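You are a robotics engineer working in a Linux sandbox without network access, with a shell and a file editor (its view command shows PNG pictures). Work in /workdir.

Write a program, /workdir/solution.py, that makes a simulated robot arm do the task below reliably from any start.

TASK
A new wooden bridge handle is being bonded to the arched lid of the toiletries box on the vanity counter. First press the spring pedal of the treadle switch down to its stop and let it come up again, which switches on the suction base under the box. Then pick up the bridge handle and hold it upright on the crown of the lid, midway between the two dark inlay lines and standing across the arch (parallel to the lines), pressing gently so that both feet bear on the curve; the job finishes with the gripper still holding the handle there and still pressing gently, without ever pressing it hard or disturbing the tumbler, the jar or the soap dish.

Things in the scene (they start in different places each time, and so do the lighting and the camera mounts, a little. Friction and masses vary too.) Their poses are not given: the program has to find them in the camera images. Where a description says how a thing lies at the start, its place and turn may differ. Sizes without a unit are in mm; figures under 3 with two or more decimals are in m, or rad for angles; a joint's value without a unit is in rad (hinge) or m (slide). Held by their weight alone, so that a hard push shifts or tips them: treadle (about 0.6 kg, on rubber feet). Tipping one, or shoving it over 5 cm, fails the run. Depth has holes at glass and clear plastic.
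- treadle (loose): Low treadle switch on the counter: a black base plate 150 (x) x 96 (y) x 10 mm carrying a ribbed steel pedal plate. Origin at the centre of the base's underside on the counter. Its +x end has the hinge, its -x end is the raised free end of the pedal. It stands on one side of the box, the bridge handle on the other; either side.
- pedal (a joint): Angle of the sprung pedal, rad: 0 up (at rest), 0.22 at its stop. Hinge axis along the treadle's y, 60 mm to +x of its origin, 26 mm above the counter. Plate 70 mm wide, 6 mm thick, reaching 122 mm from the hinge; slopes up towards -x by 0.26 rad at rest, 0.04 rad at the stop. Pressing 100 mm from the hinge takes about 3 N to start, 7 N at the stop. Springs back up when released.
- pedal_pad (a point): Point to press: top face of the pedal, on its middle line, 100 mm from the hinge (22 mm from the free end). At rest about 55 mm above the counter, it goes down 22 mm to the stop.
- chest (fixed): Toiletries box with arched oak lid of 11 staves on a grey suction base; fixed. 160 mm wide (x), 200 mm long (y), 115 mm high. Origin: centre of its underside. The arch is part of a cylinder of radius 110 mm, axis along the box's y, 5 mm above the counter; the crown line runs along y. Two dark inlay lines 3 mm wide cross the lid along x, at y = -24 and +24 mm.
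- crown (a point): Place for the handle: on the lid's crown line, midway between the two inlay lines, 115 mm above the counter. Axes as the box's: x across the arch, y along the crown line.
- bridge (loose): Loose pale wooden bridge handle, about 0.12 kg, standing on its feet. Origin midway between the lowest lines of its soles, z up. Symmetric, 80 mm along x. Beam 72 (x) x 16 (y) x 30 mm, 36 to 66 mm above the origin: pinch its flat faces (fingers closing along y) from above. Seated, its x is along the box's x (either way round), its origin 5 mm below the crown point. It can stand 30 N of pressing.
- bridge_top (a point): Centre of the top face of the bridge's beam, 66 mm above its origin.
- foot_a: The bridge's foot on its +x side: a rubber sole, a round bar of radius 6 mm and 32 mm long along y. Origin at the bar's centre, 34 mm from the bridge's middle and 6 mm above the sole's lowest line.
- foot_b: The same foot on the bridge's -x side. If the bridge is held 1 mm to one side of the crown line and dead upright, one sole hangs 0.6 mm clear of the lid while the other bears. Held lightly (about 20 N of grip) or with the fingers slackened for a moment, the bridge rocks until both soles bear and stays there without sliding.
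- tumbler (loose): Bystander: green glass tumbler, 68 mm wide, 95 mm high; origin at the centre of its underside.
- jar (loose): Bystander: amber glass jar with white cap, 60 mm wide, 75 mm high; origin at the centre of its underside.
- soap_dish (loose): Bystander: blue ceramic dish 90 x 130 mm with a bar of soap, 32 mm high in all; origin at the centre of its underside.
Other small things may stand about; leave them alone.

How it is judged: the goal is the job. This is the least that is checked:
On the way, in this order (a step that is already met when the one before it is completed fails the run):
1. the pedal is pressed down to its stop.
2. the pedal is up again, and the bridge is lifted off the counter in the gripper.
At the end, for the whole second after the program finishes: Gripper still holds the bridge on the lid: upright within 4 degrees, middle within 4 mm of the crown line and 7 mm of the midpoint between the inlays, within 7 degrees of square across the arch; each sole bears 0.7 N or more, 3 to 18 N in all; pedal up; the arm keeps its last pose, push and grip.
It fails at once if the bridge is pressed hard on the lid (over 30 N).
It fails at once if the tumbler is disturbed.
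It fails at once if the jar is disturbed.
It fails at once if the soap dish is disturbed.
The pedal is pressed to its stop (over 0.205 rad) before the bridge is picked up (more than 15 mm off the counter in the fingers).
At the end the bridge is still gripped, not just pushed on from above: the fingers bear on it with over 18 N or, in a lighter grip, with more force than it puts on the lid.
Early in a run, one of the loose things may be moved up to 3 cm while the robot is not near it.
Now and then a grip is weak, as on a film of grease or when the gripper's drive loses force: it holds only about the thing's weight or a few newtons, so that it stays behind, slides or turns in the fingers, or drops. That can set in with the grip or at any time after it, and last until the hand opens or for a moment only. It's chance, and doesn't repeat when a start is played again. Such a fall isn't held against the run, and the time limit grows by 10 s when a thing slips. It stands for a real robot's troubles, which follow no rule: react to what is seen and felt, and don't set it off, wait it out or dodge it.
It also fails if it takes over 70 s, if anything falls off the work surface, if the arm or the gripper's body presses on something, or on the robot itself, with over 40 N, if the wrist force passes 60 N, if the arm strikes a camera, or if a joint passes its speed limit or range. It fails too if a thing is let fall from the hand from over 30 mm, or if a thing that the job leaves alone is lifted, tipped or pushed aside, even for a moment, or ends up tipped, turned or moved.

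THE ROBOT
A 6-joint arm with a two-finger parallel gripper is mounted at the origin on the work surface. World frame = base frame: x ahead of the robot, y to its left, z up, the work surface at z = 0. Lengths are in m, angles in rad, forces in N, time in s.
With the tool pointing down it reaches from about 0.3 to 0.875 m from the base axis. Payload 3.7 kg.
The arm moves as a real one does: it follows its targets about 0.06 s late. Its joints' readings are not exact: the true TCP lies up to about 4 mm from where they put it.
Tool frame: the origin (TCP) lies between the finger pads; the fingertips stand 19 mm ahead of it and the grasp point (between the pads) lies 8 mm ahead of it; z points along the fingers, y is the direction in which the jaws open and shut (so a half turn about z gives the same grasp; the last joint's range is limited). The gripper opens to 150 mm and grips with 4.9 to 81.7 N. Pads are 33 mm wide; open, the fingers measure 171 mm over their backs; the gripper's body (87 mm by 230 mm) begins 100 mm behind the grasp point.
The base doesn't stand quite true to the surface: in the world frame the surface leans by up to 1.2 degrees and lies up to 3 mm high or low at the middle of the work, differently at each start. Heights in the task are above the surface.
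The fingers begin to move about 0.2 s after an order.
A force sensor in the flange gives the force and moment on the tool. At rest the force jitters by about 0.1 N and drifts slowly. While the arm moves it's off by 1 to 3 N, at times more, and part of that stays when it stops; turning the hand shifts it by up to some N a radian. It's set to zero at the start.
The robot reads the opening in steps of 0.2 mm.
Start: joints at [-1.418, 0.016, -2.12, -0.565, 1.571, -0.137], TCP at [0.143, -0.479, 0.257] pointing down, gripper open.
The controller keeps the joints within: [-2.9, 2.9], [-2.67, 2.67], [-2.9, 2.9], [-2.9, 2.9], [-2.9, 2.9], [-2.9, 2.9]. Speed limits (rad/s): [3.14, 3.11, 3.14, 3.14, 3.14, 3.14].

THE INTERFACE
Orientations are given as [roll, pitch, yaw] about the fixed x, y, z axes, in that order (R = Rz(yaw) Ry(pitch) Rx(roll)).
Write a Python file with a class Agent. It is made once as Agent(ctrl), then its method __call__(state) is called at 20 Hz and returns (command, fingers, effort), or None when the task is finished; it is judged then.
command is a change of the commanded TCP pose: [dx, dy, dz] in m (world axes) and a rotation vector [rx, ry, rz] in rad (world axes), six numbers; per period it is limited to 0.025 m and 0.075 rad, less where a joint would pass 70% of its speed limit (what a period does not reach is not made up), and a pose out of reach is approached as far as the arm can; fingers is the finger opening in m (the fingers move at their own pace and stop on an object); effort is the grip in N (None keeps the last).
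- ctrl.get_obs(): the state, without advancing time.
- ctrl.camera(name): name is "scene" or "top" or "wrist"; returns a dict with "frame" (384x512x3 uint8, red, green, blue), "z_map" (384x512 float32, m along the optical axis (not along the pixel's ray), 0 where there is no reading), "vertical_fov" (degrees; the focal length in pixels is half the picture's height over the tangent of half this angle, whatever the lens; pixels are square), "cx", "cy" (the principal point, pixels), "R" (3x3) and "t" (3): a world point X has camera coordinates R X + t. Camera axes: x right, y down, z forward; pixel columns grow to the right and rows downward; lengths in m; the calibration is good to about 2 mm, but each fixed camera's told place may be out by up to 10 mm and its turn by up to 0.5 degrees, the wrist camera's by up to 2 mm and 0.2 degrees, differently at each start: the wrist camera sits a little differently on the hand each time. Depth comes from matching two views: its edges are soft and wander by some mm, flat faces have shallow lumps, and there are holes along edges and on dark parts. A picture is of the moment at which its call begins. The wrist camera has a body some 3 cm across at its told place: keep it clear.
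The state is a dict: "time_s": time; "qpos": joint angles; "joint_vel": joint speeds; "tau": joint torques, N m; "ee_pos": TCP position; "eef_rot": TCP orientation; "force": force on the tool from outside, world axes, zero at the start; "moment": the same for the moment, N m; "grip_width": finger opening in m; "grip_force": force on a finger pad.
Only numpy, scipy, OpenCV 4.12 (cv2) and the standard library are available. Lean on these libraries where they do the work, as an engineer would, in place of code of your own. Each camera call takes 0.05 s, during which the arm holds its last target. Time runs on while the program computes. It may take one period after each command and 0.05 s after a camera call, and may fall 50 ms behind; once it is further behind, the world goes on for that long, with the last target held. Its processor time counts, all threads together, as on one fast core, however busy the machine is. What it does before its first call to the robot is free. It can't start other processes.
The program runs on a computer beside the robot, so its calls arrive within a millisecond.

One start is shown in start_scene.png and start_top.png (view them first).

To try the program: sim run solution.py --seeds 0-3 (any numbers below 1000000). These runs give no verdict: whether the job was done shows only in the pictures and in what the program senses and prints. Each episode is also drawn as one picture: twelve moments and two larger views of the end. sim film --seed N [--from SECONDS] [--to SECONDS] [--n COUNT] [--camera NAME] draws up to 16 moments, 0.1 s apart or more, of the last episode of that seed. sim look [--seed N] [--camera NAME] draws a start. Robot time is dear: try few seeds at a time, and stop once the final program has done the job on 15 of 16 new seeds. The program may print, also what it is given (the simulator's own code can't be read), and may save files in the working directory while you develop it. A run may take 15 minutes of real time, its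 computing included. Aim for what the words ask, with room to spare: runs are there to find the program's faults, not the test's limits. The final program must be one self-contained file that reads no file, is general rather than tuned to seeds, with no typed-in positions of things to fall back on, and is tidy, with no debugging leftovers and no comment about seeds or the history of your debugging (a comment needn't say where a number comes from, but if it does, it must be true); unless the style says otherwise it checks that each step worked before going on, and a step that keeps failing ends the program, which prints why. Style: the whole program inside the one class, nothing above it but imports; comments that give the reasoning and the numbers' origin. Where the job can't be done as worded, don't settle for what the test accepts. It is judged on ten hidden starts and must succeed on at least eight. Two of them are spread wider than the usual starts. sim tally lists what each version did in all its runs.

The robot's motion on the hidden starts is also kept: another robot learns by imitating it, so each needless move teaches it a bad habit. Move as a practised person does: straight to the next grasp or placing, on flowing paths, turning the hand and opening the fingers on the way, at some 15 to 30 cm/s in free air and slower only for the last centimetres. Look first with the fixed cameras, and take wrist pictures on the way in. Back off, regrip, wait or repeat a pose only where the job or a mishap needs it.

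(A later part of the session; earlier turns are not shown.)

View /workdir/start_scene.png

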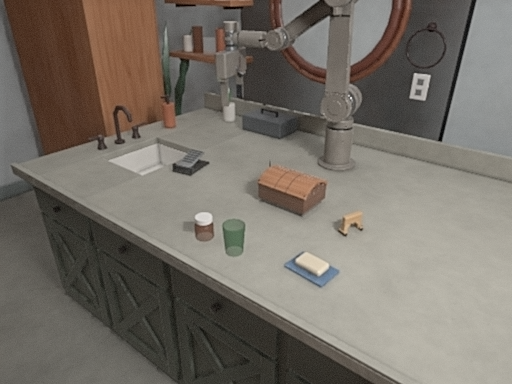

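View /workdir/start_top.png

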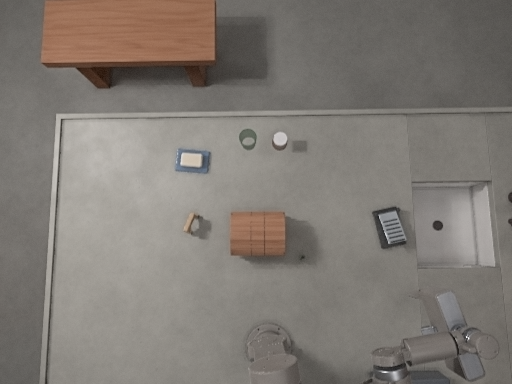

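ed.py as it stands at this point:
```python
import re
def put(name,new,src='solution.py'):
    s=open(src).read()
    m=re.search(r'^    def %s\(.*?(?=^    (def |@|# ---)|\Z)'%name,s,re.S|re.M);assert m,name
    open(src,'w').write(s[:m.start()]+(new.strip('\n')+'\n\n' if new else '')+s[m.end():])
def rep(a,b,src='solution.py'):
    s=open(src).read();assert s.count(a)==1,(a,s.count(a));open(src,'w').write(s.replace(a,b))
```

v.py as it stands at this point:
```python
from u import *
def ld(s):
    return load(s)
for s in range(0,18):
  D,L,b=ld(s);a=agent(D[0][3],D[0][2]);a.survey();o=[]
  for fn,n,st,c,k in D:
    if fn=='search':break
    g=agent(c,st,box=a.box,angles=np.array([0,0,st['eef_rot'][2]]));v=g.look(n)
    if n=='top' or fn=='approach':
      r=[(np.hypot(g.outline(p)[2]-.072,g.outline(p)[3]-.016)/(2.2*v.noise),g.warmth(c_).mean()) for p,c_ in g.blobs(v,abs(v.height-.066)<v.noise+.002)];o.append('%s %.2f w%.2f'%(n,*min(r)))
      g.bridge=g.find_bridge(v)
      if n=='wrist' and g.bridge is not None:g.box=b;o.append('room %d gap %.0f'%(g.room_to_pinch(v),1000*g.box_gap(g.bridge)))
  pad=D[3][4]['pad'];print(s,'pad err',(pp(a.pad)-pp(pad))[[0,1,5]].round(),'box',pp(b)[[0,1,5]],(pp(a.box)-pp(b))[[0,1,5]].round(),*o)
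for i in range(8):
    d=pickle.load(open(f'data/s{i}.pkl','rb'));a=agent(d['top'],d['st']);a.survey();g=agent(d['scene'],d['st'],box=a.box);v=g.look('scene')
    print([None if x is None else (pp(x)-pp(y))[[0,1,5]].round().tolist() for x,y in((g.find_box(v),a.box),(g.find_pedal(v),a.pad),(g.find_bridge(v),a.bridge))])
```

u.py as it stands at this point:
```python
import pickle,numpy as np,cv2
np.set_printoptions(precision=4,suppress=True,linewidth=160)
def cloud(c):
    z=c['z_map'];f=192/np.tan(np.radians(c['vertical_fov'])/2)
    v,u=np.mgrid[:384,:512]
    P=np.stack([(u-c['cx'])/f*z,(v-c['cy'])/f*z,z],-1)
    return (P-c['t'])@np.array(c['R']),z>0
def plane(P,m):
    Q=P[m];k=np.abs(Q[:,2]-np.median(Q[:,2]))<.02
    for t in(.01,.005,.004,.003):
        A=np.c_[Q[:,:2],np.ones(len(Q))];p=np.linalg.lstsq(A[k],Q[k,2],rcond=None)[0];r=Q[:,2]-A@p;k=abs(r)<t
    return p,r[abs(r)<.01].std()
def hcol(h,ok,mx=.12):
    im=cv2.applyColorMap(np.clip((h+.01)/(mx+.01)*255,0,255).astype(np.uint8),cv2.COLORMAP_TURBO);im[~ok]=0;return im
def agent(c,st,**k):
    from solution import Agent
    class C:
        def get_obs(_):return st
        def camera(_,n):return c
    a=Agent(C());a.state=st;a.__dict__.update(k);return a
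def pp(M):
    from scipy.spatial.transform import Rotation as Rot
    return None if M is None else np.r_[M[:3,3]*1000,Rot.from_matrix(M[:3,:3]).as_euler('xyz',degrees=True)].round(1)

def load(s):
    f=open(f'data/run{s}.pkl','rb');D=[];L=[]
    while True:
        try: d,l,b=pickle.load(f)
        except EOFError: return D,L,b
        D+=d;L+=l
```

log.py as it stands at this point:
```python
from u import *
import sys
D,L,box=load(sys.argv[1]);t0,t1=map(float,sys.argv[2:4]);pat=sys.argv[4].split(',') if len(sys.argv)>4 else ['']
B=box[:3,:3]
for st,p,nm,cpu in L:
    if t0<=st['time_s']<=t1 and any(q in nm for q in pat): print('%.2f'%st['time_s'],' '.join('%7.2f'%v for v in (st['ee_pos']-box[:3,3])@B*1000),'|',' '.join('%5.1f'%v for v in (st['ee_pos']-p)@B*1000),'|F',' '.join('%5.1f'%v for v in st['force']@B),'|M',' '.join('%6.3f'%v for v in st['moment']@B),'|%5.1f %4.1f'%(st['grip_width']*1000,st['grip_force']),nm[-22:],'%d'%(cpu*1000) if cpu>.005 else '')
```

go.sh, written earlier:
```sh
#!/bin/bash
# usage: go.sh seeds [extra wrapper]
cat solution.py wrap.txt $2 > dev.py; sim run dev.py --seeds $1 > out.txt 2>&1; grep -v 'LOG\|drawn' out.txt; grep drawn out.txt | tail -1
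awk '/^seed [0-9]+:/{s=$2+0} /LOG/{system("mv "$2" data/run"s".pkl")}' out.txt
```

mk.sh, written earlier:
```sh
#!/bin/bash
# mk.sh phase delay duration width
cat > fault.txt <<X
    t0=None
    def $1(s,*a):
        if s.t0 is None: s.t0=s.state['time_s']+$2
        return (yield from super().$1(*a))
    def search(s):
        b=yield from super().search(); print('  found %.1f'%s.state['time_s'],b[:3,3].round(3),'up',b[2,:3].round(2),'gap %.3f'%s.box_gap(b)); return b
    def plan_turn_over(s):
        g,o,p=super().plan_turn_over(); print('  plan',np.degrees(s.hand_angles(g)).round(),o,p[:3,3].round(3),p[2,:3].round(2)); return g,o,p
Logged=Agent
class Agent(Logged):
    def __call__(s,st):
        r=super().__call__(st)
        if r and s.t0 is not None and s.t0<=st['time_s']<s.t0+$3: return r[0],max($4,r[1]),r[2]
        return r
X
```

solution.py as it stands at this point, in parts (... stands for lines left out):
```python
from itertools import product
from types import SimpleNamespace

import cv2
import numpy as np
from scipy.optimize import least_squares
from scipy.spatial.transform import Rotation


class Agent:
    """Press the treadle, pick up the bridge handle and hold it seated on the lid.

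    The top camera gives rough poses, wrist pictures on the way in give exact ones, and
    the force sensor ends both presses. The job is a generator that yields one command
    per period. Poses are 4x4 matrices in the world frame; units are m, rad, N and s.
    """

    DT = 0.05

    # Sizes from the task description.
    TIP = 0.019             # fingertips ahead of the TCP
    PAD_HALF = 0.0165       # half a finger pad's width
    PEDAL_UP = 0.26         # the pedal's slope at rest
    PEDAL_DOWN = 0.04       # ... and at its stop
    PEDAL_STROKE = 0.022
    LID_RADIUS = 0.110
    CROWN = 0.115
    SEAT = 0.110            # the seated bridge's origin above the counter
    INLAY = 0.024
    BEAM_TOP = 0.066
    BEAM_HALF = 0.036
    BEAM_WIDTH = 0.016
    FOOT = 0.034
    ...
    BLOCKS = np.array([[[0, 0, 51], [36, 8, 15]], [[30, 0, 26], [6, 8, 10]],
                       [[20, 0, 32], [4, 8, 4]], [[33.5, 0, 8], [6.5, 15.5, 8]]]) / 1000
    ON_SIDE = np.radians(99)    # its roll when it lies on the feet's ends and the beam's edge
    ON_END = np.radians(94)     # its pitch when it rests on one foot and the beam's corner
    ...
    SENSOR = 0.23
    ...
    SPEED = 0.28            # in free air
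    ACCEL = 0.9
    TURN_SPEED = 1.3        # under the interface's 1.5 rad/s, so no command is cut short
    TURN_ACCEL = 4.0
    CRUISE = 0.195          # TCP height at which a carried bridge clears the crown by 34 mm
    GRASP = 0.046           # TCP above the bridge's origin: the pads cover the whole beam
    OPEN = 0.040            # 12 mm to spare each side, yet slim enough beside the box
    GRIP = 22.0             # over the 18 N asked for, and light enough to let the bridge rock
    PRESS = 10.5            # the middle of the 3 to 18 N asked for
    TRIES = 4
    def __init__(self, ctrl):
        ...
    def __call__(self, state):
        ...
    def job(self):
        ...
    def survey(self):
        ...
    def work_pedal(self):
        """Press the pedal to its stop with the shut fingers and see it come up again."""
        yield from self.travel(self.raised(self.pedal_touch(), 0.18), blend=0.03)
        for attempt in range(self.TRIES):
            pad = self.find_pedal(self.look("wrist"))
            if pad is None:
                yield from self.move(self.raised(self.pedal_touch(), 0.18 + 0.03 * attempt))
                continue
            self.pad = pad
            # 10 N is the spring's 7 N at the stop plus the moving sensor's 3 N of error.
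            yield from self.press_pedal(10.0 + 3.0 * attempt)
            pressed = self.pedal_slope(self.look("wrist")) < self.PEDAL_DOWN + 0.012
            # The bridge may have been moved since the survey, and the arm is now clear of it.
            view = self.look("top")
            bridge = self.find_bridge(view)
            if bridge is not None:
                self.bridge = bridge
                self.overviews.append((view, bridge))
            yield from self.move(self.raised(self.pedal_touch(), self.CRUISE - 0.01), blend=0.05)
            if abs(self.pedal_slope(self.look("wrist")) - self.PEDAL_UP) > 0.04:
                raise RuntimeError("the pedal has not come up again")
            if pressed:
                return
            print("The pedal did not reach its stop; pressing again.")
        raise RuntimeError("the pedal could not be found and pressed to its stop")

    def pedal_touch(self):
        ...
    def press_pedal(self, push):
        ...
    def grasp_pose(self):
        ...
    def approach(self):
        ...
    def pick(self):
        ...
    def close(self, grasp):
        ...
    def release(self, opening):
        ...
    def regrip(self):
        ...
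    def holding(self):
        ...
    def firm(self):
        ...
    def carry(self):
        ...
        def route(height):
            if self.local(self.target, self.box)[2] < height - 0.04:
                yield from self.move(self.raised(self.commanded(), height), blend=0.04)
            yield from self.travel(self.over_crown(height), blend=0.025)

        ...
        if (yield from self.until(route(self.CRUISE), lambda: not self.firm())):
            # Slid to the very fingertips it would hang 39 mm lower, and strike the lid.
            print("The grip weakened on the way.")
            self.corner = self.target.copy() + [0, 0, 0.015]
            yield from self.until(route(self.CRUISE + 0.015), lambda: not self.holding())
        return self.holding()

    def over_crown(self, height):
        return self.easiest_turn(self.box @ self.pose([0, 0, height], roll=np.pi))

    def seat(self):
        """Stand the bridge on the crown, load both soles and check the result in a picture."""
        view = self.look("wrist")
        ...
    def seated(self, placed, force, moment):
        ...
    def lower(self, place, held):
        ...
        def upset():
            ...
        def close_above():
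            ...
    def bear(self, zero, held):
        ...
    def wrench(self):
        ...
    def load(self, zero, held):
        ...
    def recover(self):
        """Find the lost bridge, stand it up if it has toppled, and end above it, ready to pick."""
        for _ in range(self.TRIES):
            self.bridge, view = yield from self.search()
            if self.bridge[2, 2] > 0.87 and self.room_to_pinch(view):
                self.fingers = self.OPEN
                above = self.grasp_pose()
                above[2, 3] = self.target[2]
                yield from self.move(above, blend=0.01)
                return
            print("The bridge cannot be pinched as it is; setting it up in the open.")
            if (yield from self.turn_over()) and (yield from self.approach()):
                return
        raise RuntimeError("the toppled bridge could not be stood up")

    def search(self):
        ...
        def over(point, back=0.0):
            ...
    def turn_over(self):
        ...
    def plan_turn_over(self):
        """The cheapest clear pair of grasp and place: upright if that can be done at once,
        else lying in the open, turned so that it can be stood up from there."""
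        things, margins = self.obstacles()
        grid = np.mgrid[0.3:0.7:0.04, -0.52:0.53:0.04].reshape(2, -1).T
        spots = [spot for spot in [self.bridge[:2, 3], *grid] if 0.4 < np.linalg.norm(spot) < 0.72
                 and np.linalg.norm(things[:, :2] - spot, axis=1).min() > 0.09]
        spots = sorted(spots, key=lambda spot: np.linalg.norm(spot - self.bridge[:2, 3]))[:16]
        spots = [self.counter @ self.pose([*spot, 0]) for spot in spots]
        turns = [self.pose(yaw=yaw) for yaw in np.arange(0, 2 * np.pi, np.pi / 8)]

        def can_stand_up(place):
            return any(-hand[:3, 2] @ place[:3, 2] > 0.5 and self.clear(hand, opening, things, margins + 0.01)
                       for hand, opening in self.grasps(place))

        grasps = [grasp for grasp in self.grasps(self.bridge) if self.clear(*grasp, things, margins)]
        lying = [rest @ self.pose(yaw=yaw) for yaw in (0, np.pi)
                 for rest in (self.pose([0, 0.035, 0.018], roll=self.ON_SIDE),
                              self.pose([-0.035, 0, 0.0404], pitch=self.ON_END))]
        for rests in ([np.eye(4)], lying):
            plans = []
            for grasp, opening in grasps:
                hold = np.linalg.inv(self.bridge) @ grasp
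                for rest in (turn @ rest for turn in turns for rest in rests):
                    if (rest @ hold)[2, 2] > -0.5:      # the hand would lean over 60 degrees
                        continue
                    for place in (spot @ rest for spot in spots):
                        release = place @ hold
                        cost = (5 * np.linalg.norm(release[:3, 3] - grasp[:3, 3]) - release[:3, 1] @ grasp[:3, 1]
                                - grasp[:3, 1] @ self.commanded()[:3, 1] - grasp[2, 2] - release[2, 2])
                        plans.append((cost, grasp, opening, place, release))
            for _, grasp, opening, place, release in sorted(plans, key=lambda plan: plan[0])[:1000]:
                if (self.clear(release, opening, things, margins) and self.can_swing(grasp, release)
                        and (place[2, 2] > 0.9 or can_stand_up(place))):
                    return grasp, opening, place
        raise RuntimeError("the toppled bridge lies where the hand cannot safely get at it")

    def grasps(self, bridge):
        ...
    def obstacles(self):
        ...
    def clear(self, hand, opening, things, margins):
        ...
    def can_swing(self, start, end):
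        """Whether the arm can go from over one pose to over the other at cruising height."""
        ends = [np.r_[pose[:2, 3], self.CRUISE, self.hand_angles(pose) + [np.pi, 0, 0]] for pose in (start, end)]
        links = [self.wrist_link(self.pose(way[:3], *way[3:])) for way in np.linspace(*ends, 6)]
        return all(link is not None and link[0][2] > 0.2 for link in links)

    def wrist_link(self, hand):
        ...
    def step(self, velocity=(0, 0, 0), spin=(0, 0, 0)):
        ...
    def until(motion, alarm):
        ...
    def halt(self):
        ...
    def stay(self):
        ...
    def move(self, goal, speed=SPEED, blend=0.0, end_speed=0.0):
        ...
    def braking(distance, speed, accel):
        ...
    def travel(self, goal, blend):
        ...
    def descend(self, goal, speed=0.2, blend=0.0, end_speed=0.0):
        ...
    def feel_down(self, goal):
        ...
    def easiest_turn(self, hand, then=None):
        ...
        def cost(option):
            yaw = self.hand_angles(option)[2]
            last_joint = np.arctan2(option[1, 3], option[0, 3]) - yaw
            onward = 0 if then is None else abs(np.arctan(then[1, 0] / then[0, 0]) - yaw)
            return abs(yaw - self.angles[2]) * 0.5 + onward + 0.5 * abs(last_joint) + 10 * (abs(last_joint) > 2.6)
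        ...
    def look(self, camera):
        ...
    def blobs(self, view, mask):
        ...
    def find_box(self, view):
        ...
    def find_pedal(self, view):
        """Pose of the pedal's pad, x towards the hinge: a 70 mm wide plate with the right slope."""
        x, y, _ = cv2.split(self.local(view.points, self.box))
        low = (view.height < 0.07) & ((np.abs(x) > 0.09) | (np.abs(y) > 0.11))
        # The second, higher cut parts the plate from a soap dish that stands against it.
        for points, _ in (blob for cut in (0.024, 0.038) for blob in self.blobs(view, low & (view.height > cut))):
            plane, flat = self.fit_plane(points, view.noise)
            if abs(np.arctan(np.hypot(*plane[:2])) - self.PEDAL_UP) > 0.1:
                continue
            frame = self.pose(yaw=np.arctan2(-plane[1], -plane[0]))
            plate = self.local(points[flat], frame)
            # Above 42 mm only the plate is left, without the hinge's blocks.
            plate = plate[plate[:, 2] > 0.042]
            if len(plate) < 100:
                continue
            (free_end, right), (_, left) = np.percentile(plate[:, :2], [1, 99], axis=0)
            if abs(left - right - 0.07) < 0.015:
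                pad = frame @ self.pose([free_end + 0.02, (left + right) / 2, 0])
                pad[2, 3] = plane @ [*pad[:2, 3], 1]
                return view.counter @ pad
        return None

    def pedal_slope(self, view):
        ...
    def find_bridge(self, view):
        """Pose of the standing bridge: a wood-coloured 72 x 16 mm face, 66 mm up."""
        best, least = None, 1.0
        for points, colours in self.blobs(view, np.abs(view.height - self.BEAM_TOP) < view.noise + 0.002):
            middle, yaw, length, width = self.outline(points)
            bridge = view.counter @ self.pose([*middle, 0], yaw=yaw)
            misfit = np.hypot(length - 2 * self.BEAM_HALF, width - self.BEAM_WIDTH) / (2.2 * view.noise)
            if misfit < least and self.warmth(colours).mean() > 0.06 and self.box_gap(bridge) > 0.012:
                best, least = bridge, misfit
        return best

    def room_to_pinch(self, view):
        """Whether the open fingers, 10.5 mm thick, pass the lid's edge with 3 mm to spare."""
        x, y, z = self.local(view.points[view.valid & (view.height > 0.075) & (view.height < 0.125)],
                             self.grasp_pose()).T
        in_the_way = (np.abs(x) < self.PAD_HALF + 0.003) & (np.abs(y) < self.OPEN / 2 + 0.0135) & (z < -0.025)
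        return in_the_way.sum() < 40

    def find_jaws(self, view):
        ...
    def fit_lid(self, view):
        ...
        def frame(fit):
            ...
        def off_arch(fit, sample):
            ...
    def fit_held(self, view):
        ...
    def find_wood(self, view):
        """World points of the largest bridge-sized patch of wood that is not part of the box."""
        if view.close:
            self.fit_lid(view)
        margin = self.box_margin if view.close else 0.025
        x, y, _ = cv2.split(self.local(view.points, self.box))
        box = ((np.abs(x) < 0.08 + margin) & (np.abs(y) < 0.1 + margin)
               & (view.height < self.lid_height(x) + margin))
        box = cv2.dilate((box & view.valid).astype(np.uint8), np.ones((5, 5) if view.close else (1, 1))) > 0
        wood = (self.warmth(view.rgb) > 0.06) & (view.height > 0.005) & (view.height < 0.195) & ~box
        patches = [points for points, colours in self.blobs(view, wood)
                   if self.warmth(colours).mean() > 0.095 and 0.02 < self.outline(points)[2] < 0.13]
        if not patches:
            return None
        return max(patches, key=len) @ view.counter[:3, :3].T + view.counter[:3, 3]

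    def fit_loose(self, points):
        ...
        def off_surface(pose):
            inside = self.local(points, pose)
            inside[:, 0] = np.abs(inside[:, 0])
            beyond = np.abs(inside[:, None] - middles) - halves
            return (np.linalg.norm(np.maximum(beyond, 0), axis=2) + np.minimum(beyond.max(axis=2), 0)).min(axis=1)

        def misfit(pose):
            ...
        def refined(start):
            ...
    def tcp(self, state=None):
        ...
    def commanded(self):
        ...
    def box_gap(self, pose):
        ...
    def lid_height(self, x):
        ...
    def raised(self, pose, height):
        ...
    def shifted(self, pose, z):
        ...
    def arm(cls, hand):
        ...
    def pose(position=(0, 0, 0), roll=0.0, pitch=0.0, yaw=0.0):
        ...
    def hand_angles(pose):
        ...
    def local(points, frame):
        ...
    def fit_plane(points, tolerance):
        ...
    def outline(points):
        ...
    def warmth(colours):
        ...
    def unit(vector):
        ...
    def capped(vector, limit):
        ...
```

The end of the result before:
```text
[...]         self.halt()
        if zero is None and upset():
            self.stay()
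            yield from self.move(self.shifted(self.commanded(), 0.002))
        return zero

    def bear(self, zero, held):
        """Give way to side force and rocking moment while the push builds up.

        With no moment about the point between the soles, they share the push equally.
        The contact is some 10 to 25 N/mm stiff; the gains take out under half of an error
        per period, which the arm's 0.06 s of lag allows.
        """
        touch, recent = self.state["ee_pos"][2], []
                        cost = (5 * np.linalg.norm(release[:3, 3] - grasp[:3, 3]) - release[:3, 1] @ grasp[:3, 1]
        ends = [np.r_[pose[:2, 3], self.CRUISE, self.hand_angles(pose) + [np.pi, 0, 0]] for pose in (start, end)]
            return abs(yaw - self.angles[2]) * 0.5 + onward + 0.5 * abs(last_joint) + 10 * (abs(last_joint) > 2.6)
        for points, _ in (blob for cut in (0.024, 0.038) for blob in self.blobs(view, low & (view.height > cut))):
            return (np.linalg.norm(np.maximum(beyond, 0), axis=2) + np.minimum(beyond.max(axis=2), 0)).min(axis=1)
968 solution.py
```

```bash
cd /workdir; cat > e8.py <<'E'
from ed import *
rep('''        x, y, z = self.local(view.points[view.valid & (view.height > 0.075) & (view.height < 0.125)],
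                             self.grasp_pose()).T
''','''        tall = (view.valid & (view.height > 0.075) & (view.height < 0.125)).astype(np.uint8)
        # Soft depth edges leave thin fringes at every height; keep solid faces only.
        tall = cv2.morphologyEx(tall, cv2.MORPH_OPEN, np.ones((5, 5))) > 0
        x, y, z = self.local(view.points[tall], self.grasp_pose()).T
''')
rep("best, least = None, 1.0","best, least = None, 0.009 if view.close else 0.022")
rep(" / (2.2 * view.noise)","")
rep('''            if abs(self.pedal_slope(self.look("wrist")) - self.PEDAL_UP) > 0.04:
''','''            if all(self.pedal_slope(self.look("wrist")) < self.PEDAL_UP - 0.03 for _ in range(self.TRIES)):
''')
rep('''and end above it, ready to pick."""
''','''and end above it, ready to pick."""
        if self.state["grip_width"] > 0.008 and self.state["grip_force"] > 2.0:
            # It still hangs askew in the fingers: lay it down where it came from before opening.
            home = self.pose(self.overviews[-1][1][:3, 3], np.pi, 0, self.angles[2])
            yield from self.move(self.raised(self.commanded(), 0.23), blend=0.02)
            yield from self.travel(self.raised(home, 0.23), blend=0.02)
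            yield from self.descend(self.raised(home, 0.115), end_speed=0.03)
            yield from self.feel_down(self.raised(home, 0.035))
''')
rep("The job is a generator that yields one command\n    per period. Poses","The job is a generator that yields once per period,\n    having moved the commanded pose. Poses")
rep(" Poses are 4x4 matrices in the world frame; units are m, rad, N and s."," Poses are 4x4 matrices in the world frame; units are\n    m, rad, N and s.")
rep('''                        cost = (5 * np.linalg.norm(release[:3, 3] - grasp[:3, 3]) - release[:3, 1] @ grasp[:3, 1]
                                - grasp[:3, 1] @ self.commanded()[:3, 1] - grasp[2, 2] - release[2, 2])
''','''                        # Prefer a short way, little turning and an upright hand.
                        cost = (5 * np.linalg.norm(release[:3, 3] - grasp[:3, 3])
                                - grasp[:3, 1] @ (jaws + release[:3, 1]) + grasp[2, 2] + release[2, 2])
''')
rep("        things, margins = self.obstacles()\n","        things, margins = self.obstacles()\n        jaws = self.commanded()[:3, 1]\n")
rep("[np.pi, 0, 0]] for pose in (start, end)]","[np.pi, 0, 0]]\n                for pose in (start, end)]")
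rep("return abs(yaw - self.angles[2]) * 0.5 + onward + 0.5 * abs(last_joint) + 10 * (abs(last_joint) > 2.6)","return abs(last_joint) > 2.6, onward + (abs(yaw - self.angles[2]) + abs(last_joint)) / 2")
rep("        for points, _ in (blob for cut in (0.024, 0.038) for blob in self.blobs(view, low & (view.height > cut))):","        patches = (blob for cut in (0.024, 0.038) for blob in self.blobs(view, low & (view.height > cut)))\n        for points, _ in patches:")
rep("            return (np.linalg.norm(np.maximum(beyond, 0), axis=2) + np.minimum(beyond.max(axis=2), 0)).min(axis=1)","            distance = np.linalg.norm(np.maximum(beyond, 0), axis=2) + np.minimum(beyond.max(axis=2), 0)\n            return distance.min(axis=1)")
E
python3 e8.py; python3 v.py | grep -o 'room.*' | xargs; grep -o '^    def [a-z_]*' solution.py | sort | uniq -d; sed -n 345,500p solution.py; ./mk.sh carry 0.4 0.5 0.018; ./go.sh 12 fault.txt;  ./mk.sh carry 0.15 0.6 0.0165; ./go.sh 18-20 fault.txt
```

```text
room 1 gap 310 room 1 gap 352 room 1 gap 189 room 1 gap 145 room 1 gap 265 room 1 gap 189 room 1 gap 147 room 1 gap 266 wrist 0.59 w0.20 room 1 gap 268 room 1 gap 81 room 1 gap 89 room 1 gap 350 room 1 gap 153 room 1 gap 144 room 1 gap 119
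        """
        touch, recent = self.state["ee_pos"][2], []
        axes = self.box[:3, :3]
        for _ in range(100):
            force, moment = self.load(zero, held)
            if not self.firm() or touch - self.state["ee_pos"][2] > 0.003:
                break
            # Judged over 0.3 s. A moment of 0.2 push times foot distance is a 40 : 60 share.
            recent = recent[-5:] + [(force[2], moment[1])]
            pushes, moments = np.transpose(recent)
            if (len(recent) == 6 and np.abs(pushes - self.PRESS).max() < 1.5
                    and abs(moments.mean()) < 0.2 * self.PRESS * self.FOOT):
                self.halt()
                return True
            slide = axes @ np.clip(0.0004 * (force - [0, 0, self.PRESS]), -0.004, 0.004)
            rock = axes[:, 1] * np.clip(0.08 * moment[1], -0.03, 0.03)
            lever = -self.commanded()[:3, :3] @ held[:3, 3]
            pitch_axis = [-np.sin(self.angles[2]), np.cos(self.angles[2]), 0]
            yield self.step(slide + np.cross(rock, lever), [0, rock @ pitch_axis, 0])
        self.halt()
        return False

    def wrench(self):
        return np.r_[self.state["force"], self.state["moment"]]

    def load(self, zero, held):
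        """The lid's force on the bridge and its moment about the bridge's origin, in box axes."""
        force, moment = np.split(self.wrench() - zero, 2)
        lever = self.tcp()[:3, :3] @ (held[:3, 3] + [0, 0, self.SENSOR])
        return force @ self.box[:3, :3], (moment - np.cross(lever, force)) @ self.box[:3, :3]

    # ------------------------------------------------------------------ a dropped bridge

    def recover(self):
        """Find the lost bridge, stand it up if it has toppled, and end above it, ready to pick."""
        if self.state["grip_width"] > 0.008 and self.state["grip_force"] > 2.0:
            # It still hangs askew in the fingers: lay it down where it came from before opening.
            home = self.pose(self.overviews[-1][1][:3, 3], np.pi, 0, self.angles[2])
            yield from self.move(self.raised(self.commanded(), 0.23), blend=0.02)
            yield from self.travel(self.raised(home, 0.23), blend=0.02)
            yield from self.descend(self.raised(home, 0.115), end_speed=0.03)
            yield from self.feel_down(self.raised(home, 0.035))
        for _ in range(self.TRIES):
            self.bridge, view = yield from self.search()
            if self.bridge[2, 2] > 0.87 and self.room_to_pinch(view):
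                self.fingers = self.OPEN
                above = self.grasp_pose()
                above[2, 3] = self.target[2]
                yield from self.move(above, blend=0.01)
                return
            print("The bridge cannot be pinched as it is; setting it up in the open.")
            if (yield from self.turn_over()) and (yield from self.approach()):
                return
        raise RuntimeError("the toppled bridge could not be stood up")

    def search(self):
        """Pose of the bridge, however it lies, and the view that shows it. The arm hides part
        of the counter, so look from here, then from over the box, then from aside."""
        self.fingers = 0.094
        yaw = np.clip(self.angles[2], -1.6, 1.6)

        def over(point, back=0.0):
            # 0.23 m clears a bridge left standing on the lid.
            hand = self.pose(point, np.pi, 0, yaw) @ self.pose([-back, 0, 0])
            hand[:2, 3] = self.unit(hand[:2, 3]) * np.clip(np.linalg.norm(hand[:2, 3]), 0.33, 0.8)
            return self.raised(hand, 0.23)

        self.corner = self.target.copy()
        for point in (self.target + 0.15 * self.velocity, self.box[:3, 3], self.overviews[0][1][:3, 3]):
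            yield from self.travel(over(point), blend=0.0)
            for camera in ("wrist", "top", "scene"):
                wood = self.find_wood(self.look(camera))
                if wood is None:
                    continue
                middle = wood.mean(axis=0)
                if self.box_margin > 0.01 and self.box_gap(self.pose(middle)) < 0.09:
                    yield from self.travel(over((middle + 2 * self.box[:3, 3]) / 3), blend=0.02)
                    self.fit_lid(self.look("wrist"))
                yield from self.travel(over(middle, back=0.03), blend=0.005)
                view = self.look("wrist")
                bridge, wood = self.find_bridge(view), self.find_wood(view)
                if bridge is None and wood is not None:
                    bridge = self.fit_loose(wood)
                if bridge is not None:
                    return bridge
        raise RuntimeError("the bridge is nowhere to be seen")

    def turn_over(self):
        """Pick up the toppled bridge and set it down better; tell whether it now stands."""
        grasp, opening, place = self.plan_turn_over()
        held = np.linalg.inv(grasp) @ self.bridge
        release = place @ np.linalg.inv(held)
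        self.fingers = opening
        yield from self.move(self.raised(grasp, self.CRUISE), blend=0.02)
        yield from self.descend(self.shifted(grasp, 0.025), end_speed=0.03)
        yield from self.feel_down(grasp)
        # Only a corner of each pad reaches it, so grip harder than usual.
        self.fingers, self.effort = 0.0, 35.0
        yield from self.until((self.step() for _ in range(24)), lambda: self.state["grip_force"] > 30.0)
        if self.state["grip_force"] > 30.0:
            for hand in (grasp, release):
                if (yield from self.until(self.move(self.raised(hand, self.CRUISE), blend=0.025),
                                          lambda: self.state["grip_width"] < 0.008)):
                    return False
            yield from self.descend(self.shifted(release, 0.04), end_speed=0.08)
            yield from self.lower(place, held)
            self.bridge = place
        yield from self.release(opening)
        yield from self.move(self.raised(self.commanded(), self.CRUISE), blend=0.04)
        return self.bridge[2, 2] > 0.93

    def plan_turn_over(self):
        """The cheapest clear pair of grasp and place: upright if that can be done at once,
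        else lying in the open, turned so that it can be stood up from there."""
        things, margins = self.obstacles()
        jaws = self.commanded()[:3, 1]
        grid = np.mgrid[0.3:0.7:0.04, -0.52:0.53:0.04].reshape(2, -1).T
        spots = [spot for spot in [self.bridge[:2, 3], *grid] if 0.4 < np.linalg.norm(spot) < 0.72
                 and np.linalg.norm(things[:, :2] - spot, axis=1).min() > 0.09]
        spots = sorted(spots, key=lambda spot: np.linalg.norm(spot - self.bridge[:2, 3]))[:16]
        spots = [self.counter @ self.pose([*spot, 0]) for spot in spots]
        turns = [self.pose(yaw=yaw) for yaw in np.arange(0, 2 * np.pi, np.pi / 8)]

        def can_stand_up(place):
            return any(-hand[:3, 2] @ place[:3, 2] > 0.5 and self.clear(hand, opening, things, margins + 0.01)
                       for hand, opening in self.grasps(place))

        grasps = [grasp for grasp in self.grasps(self.bridge) if self.clear(*grasp, things, margins)]
        lying = [rest @ self.pose(yaw=yaw) for yaw in (0, np.pi)
                 for rest in (self.pose([0, 0.035, 0.018], roll=self.ON_SIDE),
                              self.pose([-0.035, 0, 0.0404], pitch=self.ON_END))]
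        for rests in ([np.eye(4)], lying):
            plans = []
            for grasp, opening in grasps:
                hold = np.linalg.inv(self.bridge) @ grasp
                for rest in (turn @ rest for turn in turns for rest in rests):
                    if (rest @ hold)[2, 2] > -0.5:      # the hand would lean over 60 degrees
                        continue
                    for place in (spot @ rest for spot in spots):
                        release = place @ hold
                        # Prefer a short way, little turning and an upright hand.
                        cost = (5 * np.linalg.norm(release[:3, 3] - grasp[:3, 3])
                                - grasp[:3, 1] @ (jaws + release[:3, 1]) + grasp[2, 2] + release[2, 2])
                        plans.append((cost, grasp, opening, place, release))
            for _, grasp, opening, place, release in sorted(plans, key=lambda plan: plan[0])[:1000]:
                if (self.clear(release, opening, things, margins) and self.can_swing(grasp, release)
                        and (place[2, 2] > 0.9 or can_stand_up(place))):
                    return grasp, opening, place
        raise RuntimeError("the toppled bridge lies where the hand cannot safely get at it")

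    def grasps(self, bridge):
        """Hand poses and openings that pinch the bridge along any of its axes that lies level."""
        along, across, up = bridge[:3, :3].T
        leans = (0.0, 0.72, -0.72, 0.87, -0.87)     # about half of the turn that stands it up
        beam = (0, 0, 0.048)
        # Closing axis, spot on the bridge, opening (7 mm spare a side), leans.
seed 12: ran (12.97 s, 0.23 s of it while the program computed)
  peaks (forces smoothed over 0.04 s; joint_speed as a share of its limit): {'wrist_N': 17.71, 'joint_speed': 0.57}
  printed:
    The grip weakened on the way.
    The bridge has got out of the grip.
      found 11.4 [ 0.565 -0.191  0.05 ] up [-1.   -0.   -0.07] gap 0.022
    Traceback (most recent call last):
      File "/workdir/dev.py", line 997, in __call__
        try: r=super().__call__(st)
               ~~~~~~~~~~~~~~~~^^^^
      File "/workdir/dev.py", line 77, in __call__
        next(self.steps)
        ~~~~^^^^^^^^^^^^
      File "/workdir/dev.py", line 95, in job
        yield from self.recover()
      File "/workdir/dev.py", line 388, in recover
        self.bridge, view = yield from self.search()
        ^^^^^^^^^^^^^^^^^
    ValueError: too many values to unpack (expected 2)
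1 run
seed 12 drawn, picture: /workdir/pics/film_35_12.png
seed 18: ran (12.32 s, 0.22 s of it while the program computed)
  peaks (forces smoothed over 0.04 s; joint_speed as a share of its limit): {'wrist_N': 17.2, 'joint_speed': 0.57}
  printed:
    The grip weakened on the way.
    The bridge has got out of the grip.
      found 10.8 [0.631 0.415 0.027] up [-0.02  0.99 -0.14] gap 0.296
    Traceback (most recent call last):
      File "/workdir/dev.py", line 997, in __call__
        try: r=super().__call__(st)
               ~~~~~~~~~~~~~~~~^^^^
      File "/workdir/dev.py", line 77, in __call__
        next(self.steps)
        ~~~~^^^^^^^^^^^^
      File "/workdir/dev.py", line 95, in job
        yield from self.recover()
      File "/workdir/dev.py", line 388, in recover
        self.bridge, view = yield from self.search()
        ^^^^^^^^^^^^^^^^^
    ValueError: too many values to unpack (expected 2)
seed 19: ran (13.02 s, 0.22 s of it while the program computed)
  peaks (forces smoothed over 0.04 s; joint_speed as a share of its limit): {'wrist_N': 19.8, 'joint_speed': 0.28}
  printed:
    The grip weakened on the way.
    The bridge has got out of the grip.
      found 11.4 [0.712 0.449 0.028] up [-0.02  0.99 -0.14] gap 0.301
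    Traceback (most recent call last):
      File "/workdir/dev.py", line 997, in __call__
        try: r=super().__call__(st)
               ~~~~~~~~~~~~~~~~^^^^
      File "/workdir/dev.py", line 77, in __call__
        next(self.steps)
        ~~~~^^^^^^^^^^^^
      File "/workdir/dev.py", line 95, in job
        yield from self.recover()
      File "/workdir/dev.py", line 388, in recover
        self.bridge, view = yield from self.search()
        ^^^^^^^^^^^^^^^^^
    ValueError: too many values to unpack (expected 2)
seed 20: ran (25.3 s)
  peaks (forces smoothed over 0.04 s; joint_speed as a share of its limit): {'wrist_N': 18.83, 'joint_speed': 0.35}
  printed:
    The grip weakened on the way.
    The bridge has got out of the grip.
    Stopped at 23.9 s: the bridge is nowhere to be seen
3 run
seed 20 drawn, picture: /workdir/pics/film_38_20.png
```

```bash
cd /workdir; python3 - <<'E'
from ed import *
rep('''                    return bridge
        raise''','''                    return bridge, view
        raise''')
rep("b=yield from super().search()","b,v=yield from super().search()",'mk.sh');rep("; return b\n","; return b,v\n",'mk.sh')
E
cat > v2.py <<'E'
from u import *
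D,L,b=load(20);ims=[]
for fn,n,st,c,k in D:
  if fn=='search':
    a=agent(c,st,**k);v=a.look(n);w=a.find_wood(v);print(n,st['time_s'],st['ee_pos'],None if w is None else (len(w),w.mean(0),pp(a.fit_loose(w))));ims.append(c['frame'][:,:,::-1])
cv2.imwrite('a.png',np.vstack([np.hstack(ims[:3]),np.hstack(ims[3:6])]))
E
python3 v2.py
```

View /workdir/a.png

```text
wrist 9.4 [0.476  0.075  0.2374] None
top 9.45 [0.476  0.0749 0.2373] (446, array([0.6946, 0.2621, 0.0368]), None)
wrist 10.65 [0.6636 0.2424 0.233 ] None
scene 10.7 [0.6671 0.2455 0.2329] (58, array([ 0.5572, -0.4285,  0.0282]), None)
wrist 13.6 [ 0.5314 -0.4396  0.2403] None
wrist 15.8 [0.4438 0.0442 0.233 ] None
top 15.85 [0.4437 0.0452 0.2331] (451, array([0.694 , 0.2624, 0.0368]), None)
wrist 17.2 [0.6641 0.2423 0.2335] None
scene 17.25 [0.6673 0.2452 0.2335] (44, array([ 0.5582, -0.422 ,  0.0249]), array([ 555.7, -425.7,  -18.5,    9.4,   -1.7,   80.2]))
wrist 20.1 [ 0.5327 -0.4309  0.2404] None
wrist 22.8 [0.5956 0.1862 0.234 ] (6443, array([0.691 , 0.2667, 0.0408]), None)
wrist 23.4 [0.6601 0.2452 0.2339] None
top 23.45 [0.6635 0.2484 0.2338] (72, array([0.6679, 0.2389, 0.04  ]), None)
wrist 23.9 [0.6466 0.2307 0.2328] None
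scene 23.95 [0.6431 0.2264 0.2331] None
```

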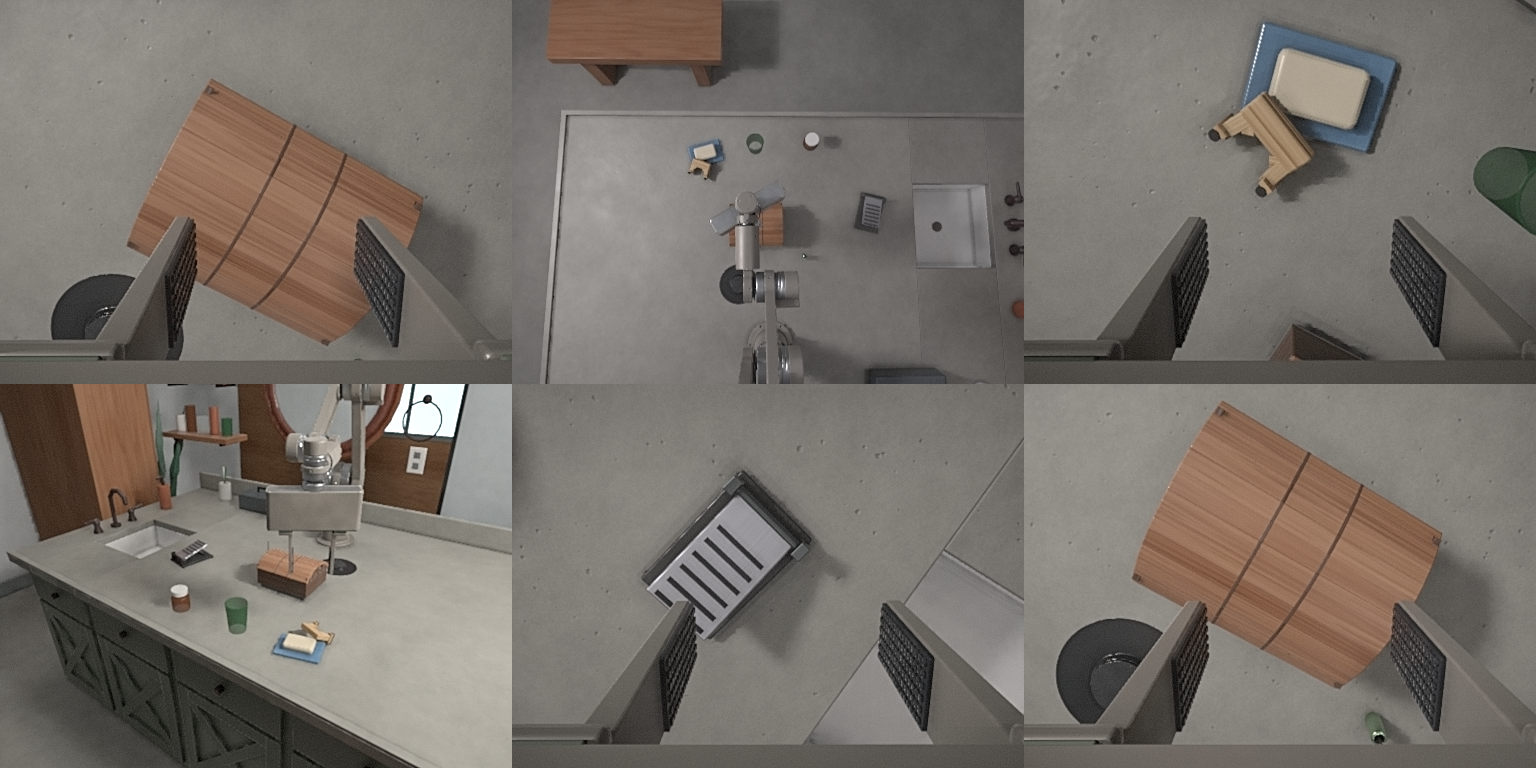

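```bash
cd /workdir; cat > e9.py <<'E'
from ed import *
rep('''        wood = (self.warmth(view.rgb) > 0.06) & (view.height > 0.005) & (view.height < 0.195) & ~box
        patches = [points for points, colours in self.blobs(view, wood)
                   if self.warmth(colours).mean() > 0.095 and 0.02 < self.outline(points)[2] < 0.13]
        if not patches:
            return None
        return max(patches, key=len) @ view.counter[:3, :3].T + view.counter[:3, 3]
''','''        loose = (view.height > 0.005) & (view.height < 0.195) & ~box
        # The second, stricter cut parts the wood from soap that it touches. Black has no true hue.
        for cut in (0.06, 0.14):
            patches = [points for points, colours in self.blobs(view, loose & (self.warmth(view.rgb) > cut))
                       if self.warmth(colours).mean() > 0.11 and colours[:, 0].mean() > 55
                       and 0.02 < self.outline(points)[2] < 0.11]
            if patches:
                return max(patches, key=len) @ view.counter[:3, :3].T + view.counter[:3, 3]
        return None
''')
rep('''                yield from self.move(self.raised(self.commanded(), height), blend=0.04)
''','''                yield from self.move(self.climb_to(self.over_crown(height)), blend=0.04)
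''')
rep('''    def over_crown(''','''    def climb_to(self, goal):
        """Where on the way to the goal its height has to be reached: 8 cm before the box or
        any other thing, which is half the bridge's diagonal plus the top camera's error."""
        way = np.linspace(np.r_[self.target, self.angles], np.r_[goal[:3, 3], self.hand_angles(goal)], 40)
        near = KDTree(self.obstacles()[0][:, :2]).query(way[:, :2])[0] < 0.08
        x, y, _, roll, pitch, yaw = way[max(near.argmax() - 1, 0)]
        return self.pose([x, y, goal[2, 3]], roll + np.pi, pitch, yaw)

    def over_crown(''')
rep("from scipy.spatial.transform","from scipy.spatial import KDTree\nfrom scipy.spatial.transform")
rep("which is half the bridge's diagonal plus the top camera's error.","to cover half the bridge's length and the top camera's error.")
E
python3 e9.py; python3 v2.py; ./mk.sh carry 0.4 0.5 0.018; ./go.sh 12 fault.txt;  ./mk.sh carry 0.15 0.6 0.0165; ./go.sh 18-19 fault.txt; python3 log.py 18 0 11 pick,carry | tail -32 | cut -c1-28,100-
```

```text
wrist 9.4 [0.476  0.075  0.2374] None
top 9.45 [0.476  0.0749 0.2373] (184, array([0.6775, 0.2617, 0.0416]), None)
wrist 10.65 [0.6636 0.2424 0.233 ] (4036, array([0.6831, 0.2762, 0.0447]), array([646.6, 287.8,  17.8,  62.2,   0.1,  68.9]))
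scene 10.7 [0.6671 0.2455 0.2329] (286, array([0.6889, 0.2853, 0.0377]), None)
wrist 13.6 [ 0.5314 -0.4396  0.2403] None
wrist 15.8 [0.4438 0.0442 0.233 ] None
top 15.85 [0.4437 0.0452 0.2331] (188, array([0.678 , 0.2635, 0.0404]), None)
wrist 17.2 [0.6641 0.2423 0.2335] (4044, array([0.6829, 0.2761, 0.0446]), array([646.9, 287.7,  17.4,  61.4,   0.4,  69.4]))
scene 17.25 [0.6673 0.2452 0.2335] (286, array([0.6881, 0.2852, 0.037 ]), None)
wrist 20.1 [ 0.5327 -0.4309  0.2404] None
wrist 22.8 [0.5956 0.1862 0.234 ] (4485, array([0.6803, 0.2741, 0.044 ]), array([646.8, 288.3,  17.2,  61.5,   0.6,  69.9]))
wrist 23.4 [0.6601 0.2452 0.2339] (4041, array([0.6828, 0.2759, 0.0444]), array([647.1, 288.2,  17.2,  61.5,   0.4,  69.7]))
top 23.45 [0.6635 0.2484 0.2338] (72, array([0.6679, 0.2389, 0.04  ]), None)
wrist 23.9 [0.6466 0.2307 0.2328] (4149, array([0.683 , 0.2761, 0.0445]), array([647.2, 289.3,  17.5,  61.6,   0.5,  69.5]))
scene 23.95 [0.6431 0.2264 0.2331] (277, array([0.6882, 0.2857, 0.0369]), None)
seed 12: ran (20.35 s, 0.3 s of it while the program computed)
  peaks (forces smoothed over 0.04 s; joint_speed as a share of its limit): {'wrist_N': 17.71, 'joint_speed': 0.57}
  printed:
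    The grip weakened on the way.
    The bridge has got out of the grip.
      found 18.7 [ 0.475 -0.134  0.006] up [0.01 0.01 1.  ] gap 0.009
    The bridge cannot be pinched as it is; setting it up in the open.
    Stopped at 18.7 s: the toppled bridge lies where the hand cannot safely get at it
1 run
seed 12 drawn, picture: /workdir/pics/film_39_12.png
seed 18: ran (36.71 s, 0.86 s of it while the program computed)
  peaks (forces smoothed over 0.04 s; joint_speed as a share of its limit): {'wrist_N': 17.2, 'joint_speed': 0.57}
  printed:
    The grip weakened on the way.
    The bridge has got out of the grip.
      found 10.4 [0.56  0.249 0.024] up [ 0.01  0.99 -0.16] gap 0.134
    The bridge cannot be pinched as it is; setting it up in the open.
      plan [  9.   0. -39.] 0.08 [0.54  0.315 0.025] [ 0.02  0.99 -0.16]
      found 18.6 [0.541 0.319 0.024] up [ 0.02  0.99 -0.15] gap 0.207
    The bridge cannot be pinched as it is; setting it up in the open.
      plan [ -2. -41.  90.] 0.094 [0.54  0.24  0.006] [0.02 0.01 1.  ]
    Done: +0.5 mm across, -1.7 mm along, tilt 0.5 deg, turn +0.0 deg, soles 4.8 N and 4.3 N.
seed 19: ran (12.13 s, 0.28 s of it while the program computed)
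  peaks (forces smoothed over 0.04 s; joint_speed as a share of its limit): {'wrist_N': 19.8, 'joint_speed': 0.31}
  printed:
    The grip weakened on the way.
    The bridge has got out of the grip.
      found 10.5 [0.634 0.227 0.025] up [ 0.02  0.99 -0.14] gap 0.066
    The bridge cannot be pinched as it is; setting it up in the open.
    Stopped at 10.5 s: the toppled bridge lies where the hand cannot safely get at it
2 run
seed 19 drawn, picture: /workdir/pics/film_41_19.png
7.45 -198.63  330.10   45.329  0.0 pick/close 
7.50 -198.47  330.28   44.529  0.0 pick/close 
7.55 -198.27  330.55   45.019  0.0 pick/close 
7.60 -198.19  330.81   45.649  0.0 pick/close 
7.65 -198.10  331.16   46.332  0.0 pick/close 
7.70 -198.03  331.47   46.821  0.0 pick/close 
7.75 -198.02  331.68   47.098  0.0 pick/close 
7.80 -198.04  331.79   47.178 21.9 pick/until 
7.85 -198.08  331.84   47.378 21.9 pick/until 
7.90 -198.29  331.62   48.628 21.9 pick/until 
7.95 -198.68  331.13   51.868 21.9 pick/until 
8.00 -198.80  330.98   58.088 21.9 pick/until 
8.05 -198.54  331.25   67.138 21.9 carry/carry/until 43
8.15 -196.32  333.81   84.898 21.9 carry/carry/until 
8.20 -195.71  331.19   89.508 21.9 carry/carry/until 
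8.25 -192.82  325.51   95.088 21.9 carry/carry/until 
8.30 -187.26  316.98  100.838 21.9 carry/carry/until 
8.35 -180.38  305.69  105.658 21.9 carry/carry/until 
8.40 -173.65  293.47  110.508 21.9 carry/carry/until 
8.45 -167.05  282.17  116.738 21.9 carry/carry/until 
8.50 -160.40  271.84  124.163  0.0 carry/carry/until 29
8.55 -153.97  262.04  132.165  0.0 carry/carry/until 
8.60 -148.76  253.25  140.995  0.0 carry/carry/until 
8.65 -144.23  245.68  151.375  0.0 carry/carry/until 
8.70 -138.85  237.91  162.035  0.0 carry/carry/until 
8.75 -132.52  229.26  171.595  0.0 carry/carry/until 
8.80 -126.38  220.14  179.415  0.0 carry/carry/until 
8.85 -120.38  210.01  186.245  0.0 carry/carry/until 
8.90 -113.62  199.24  192.575  0.0 carry/carry/until 
8.95 -106.19  187.96  197.485  0.0 carry/carry/until 
9.00  -98.68  176.14  199.945  0.0 carry/carry/until 
9.05  -91.64  163.76  200.156  0.0 carry/carry/until
```

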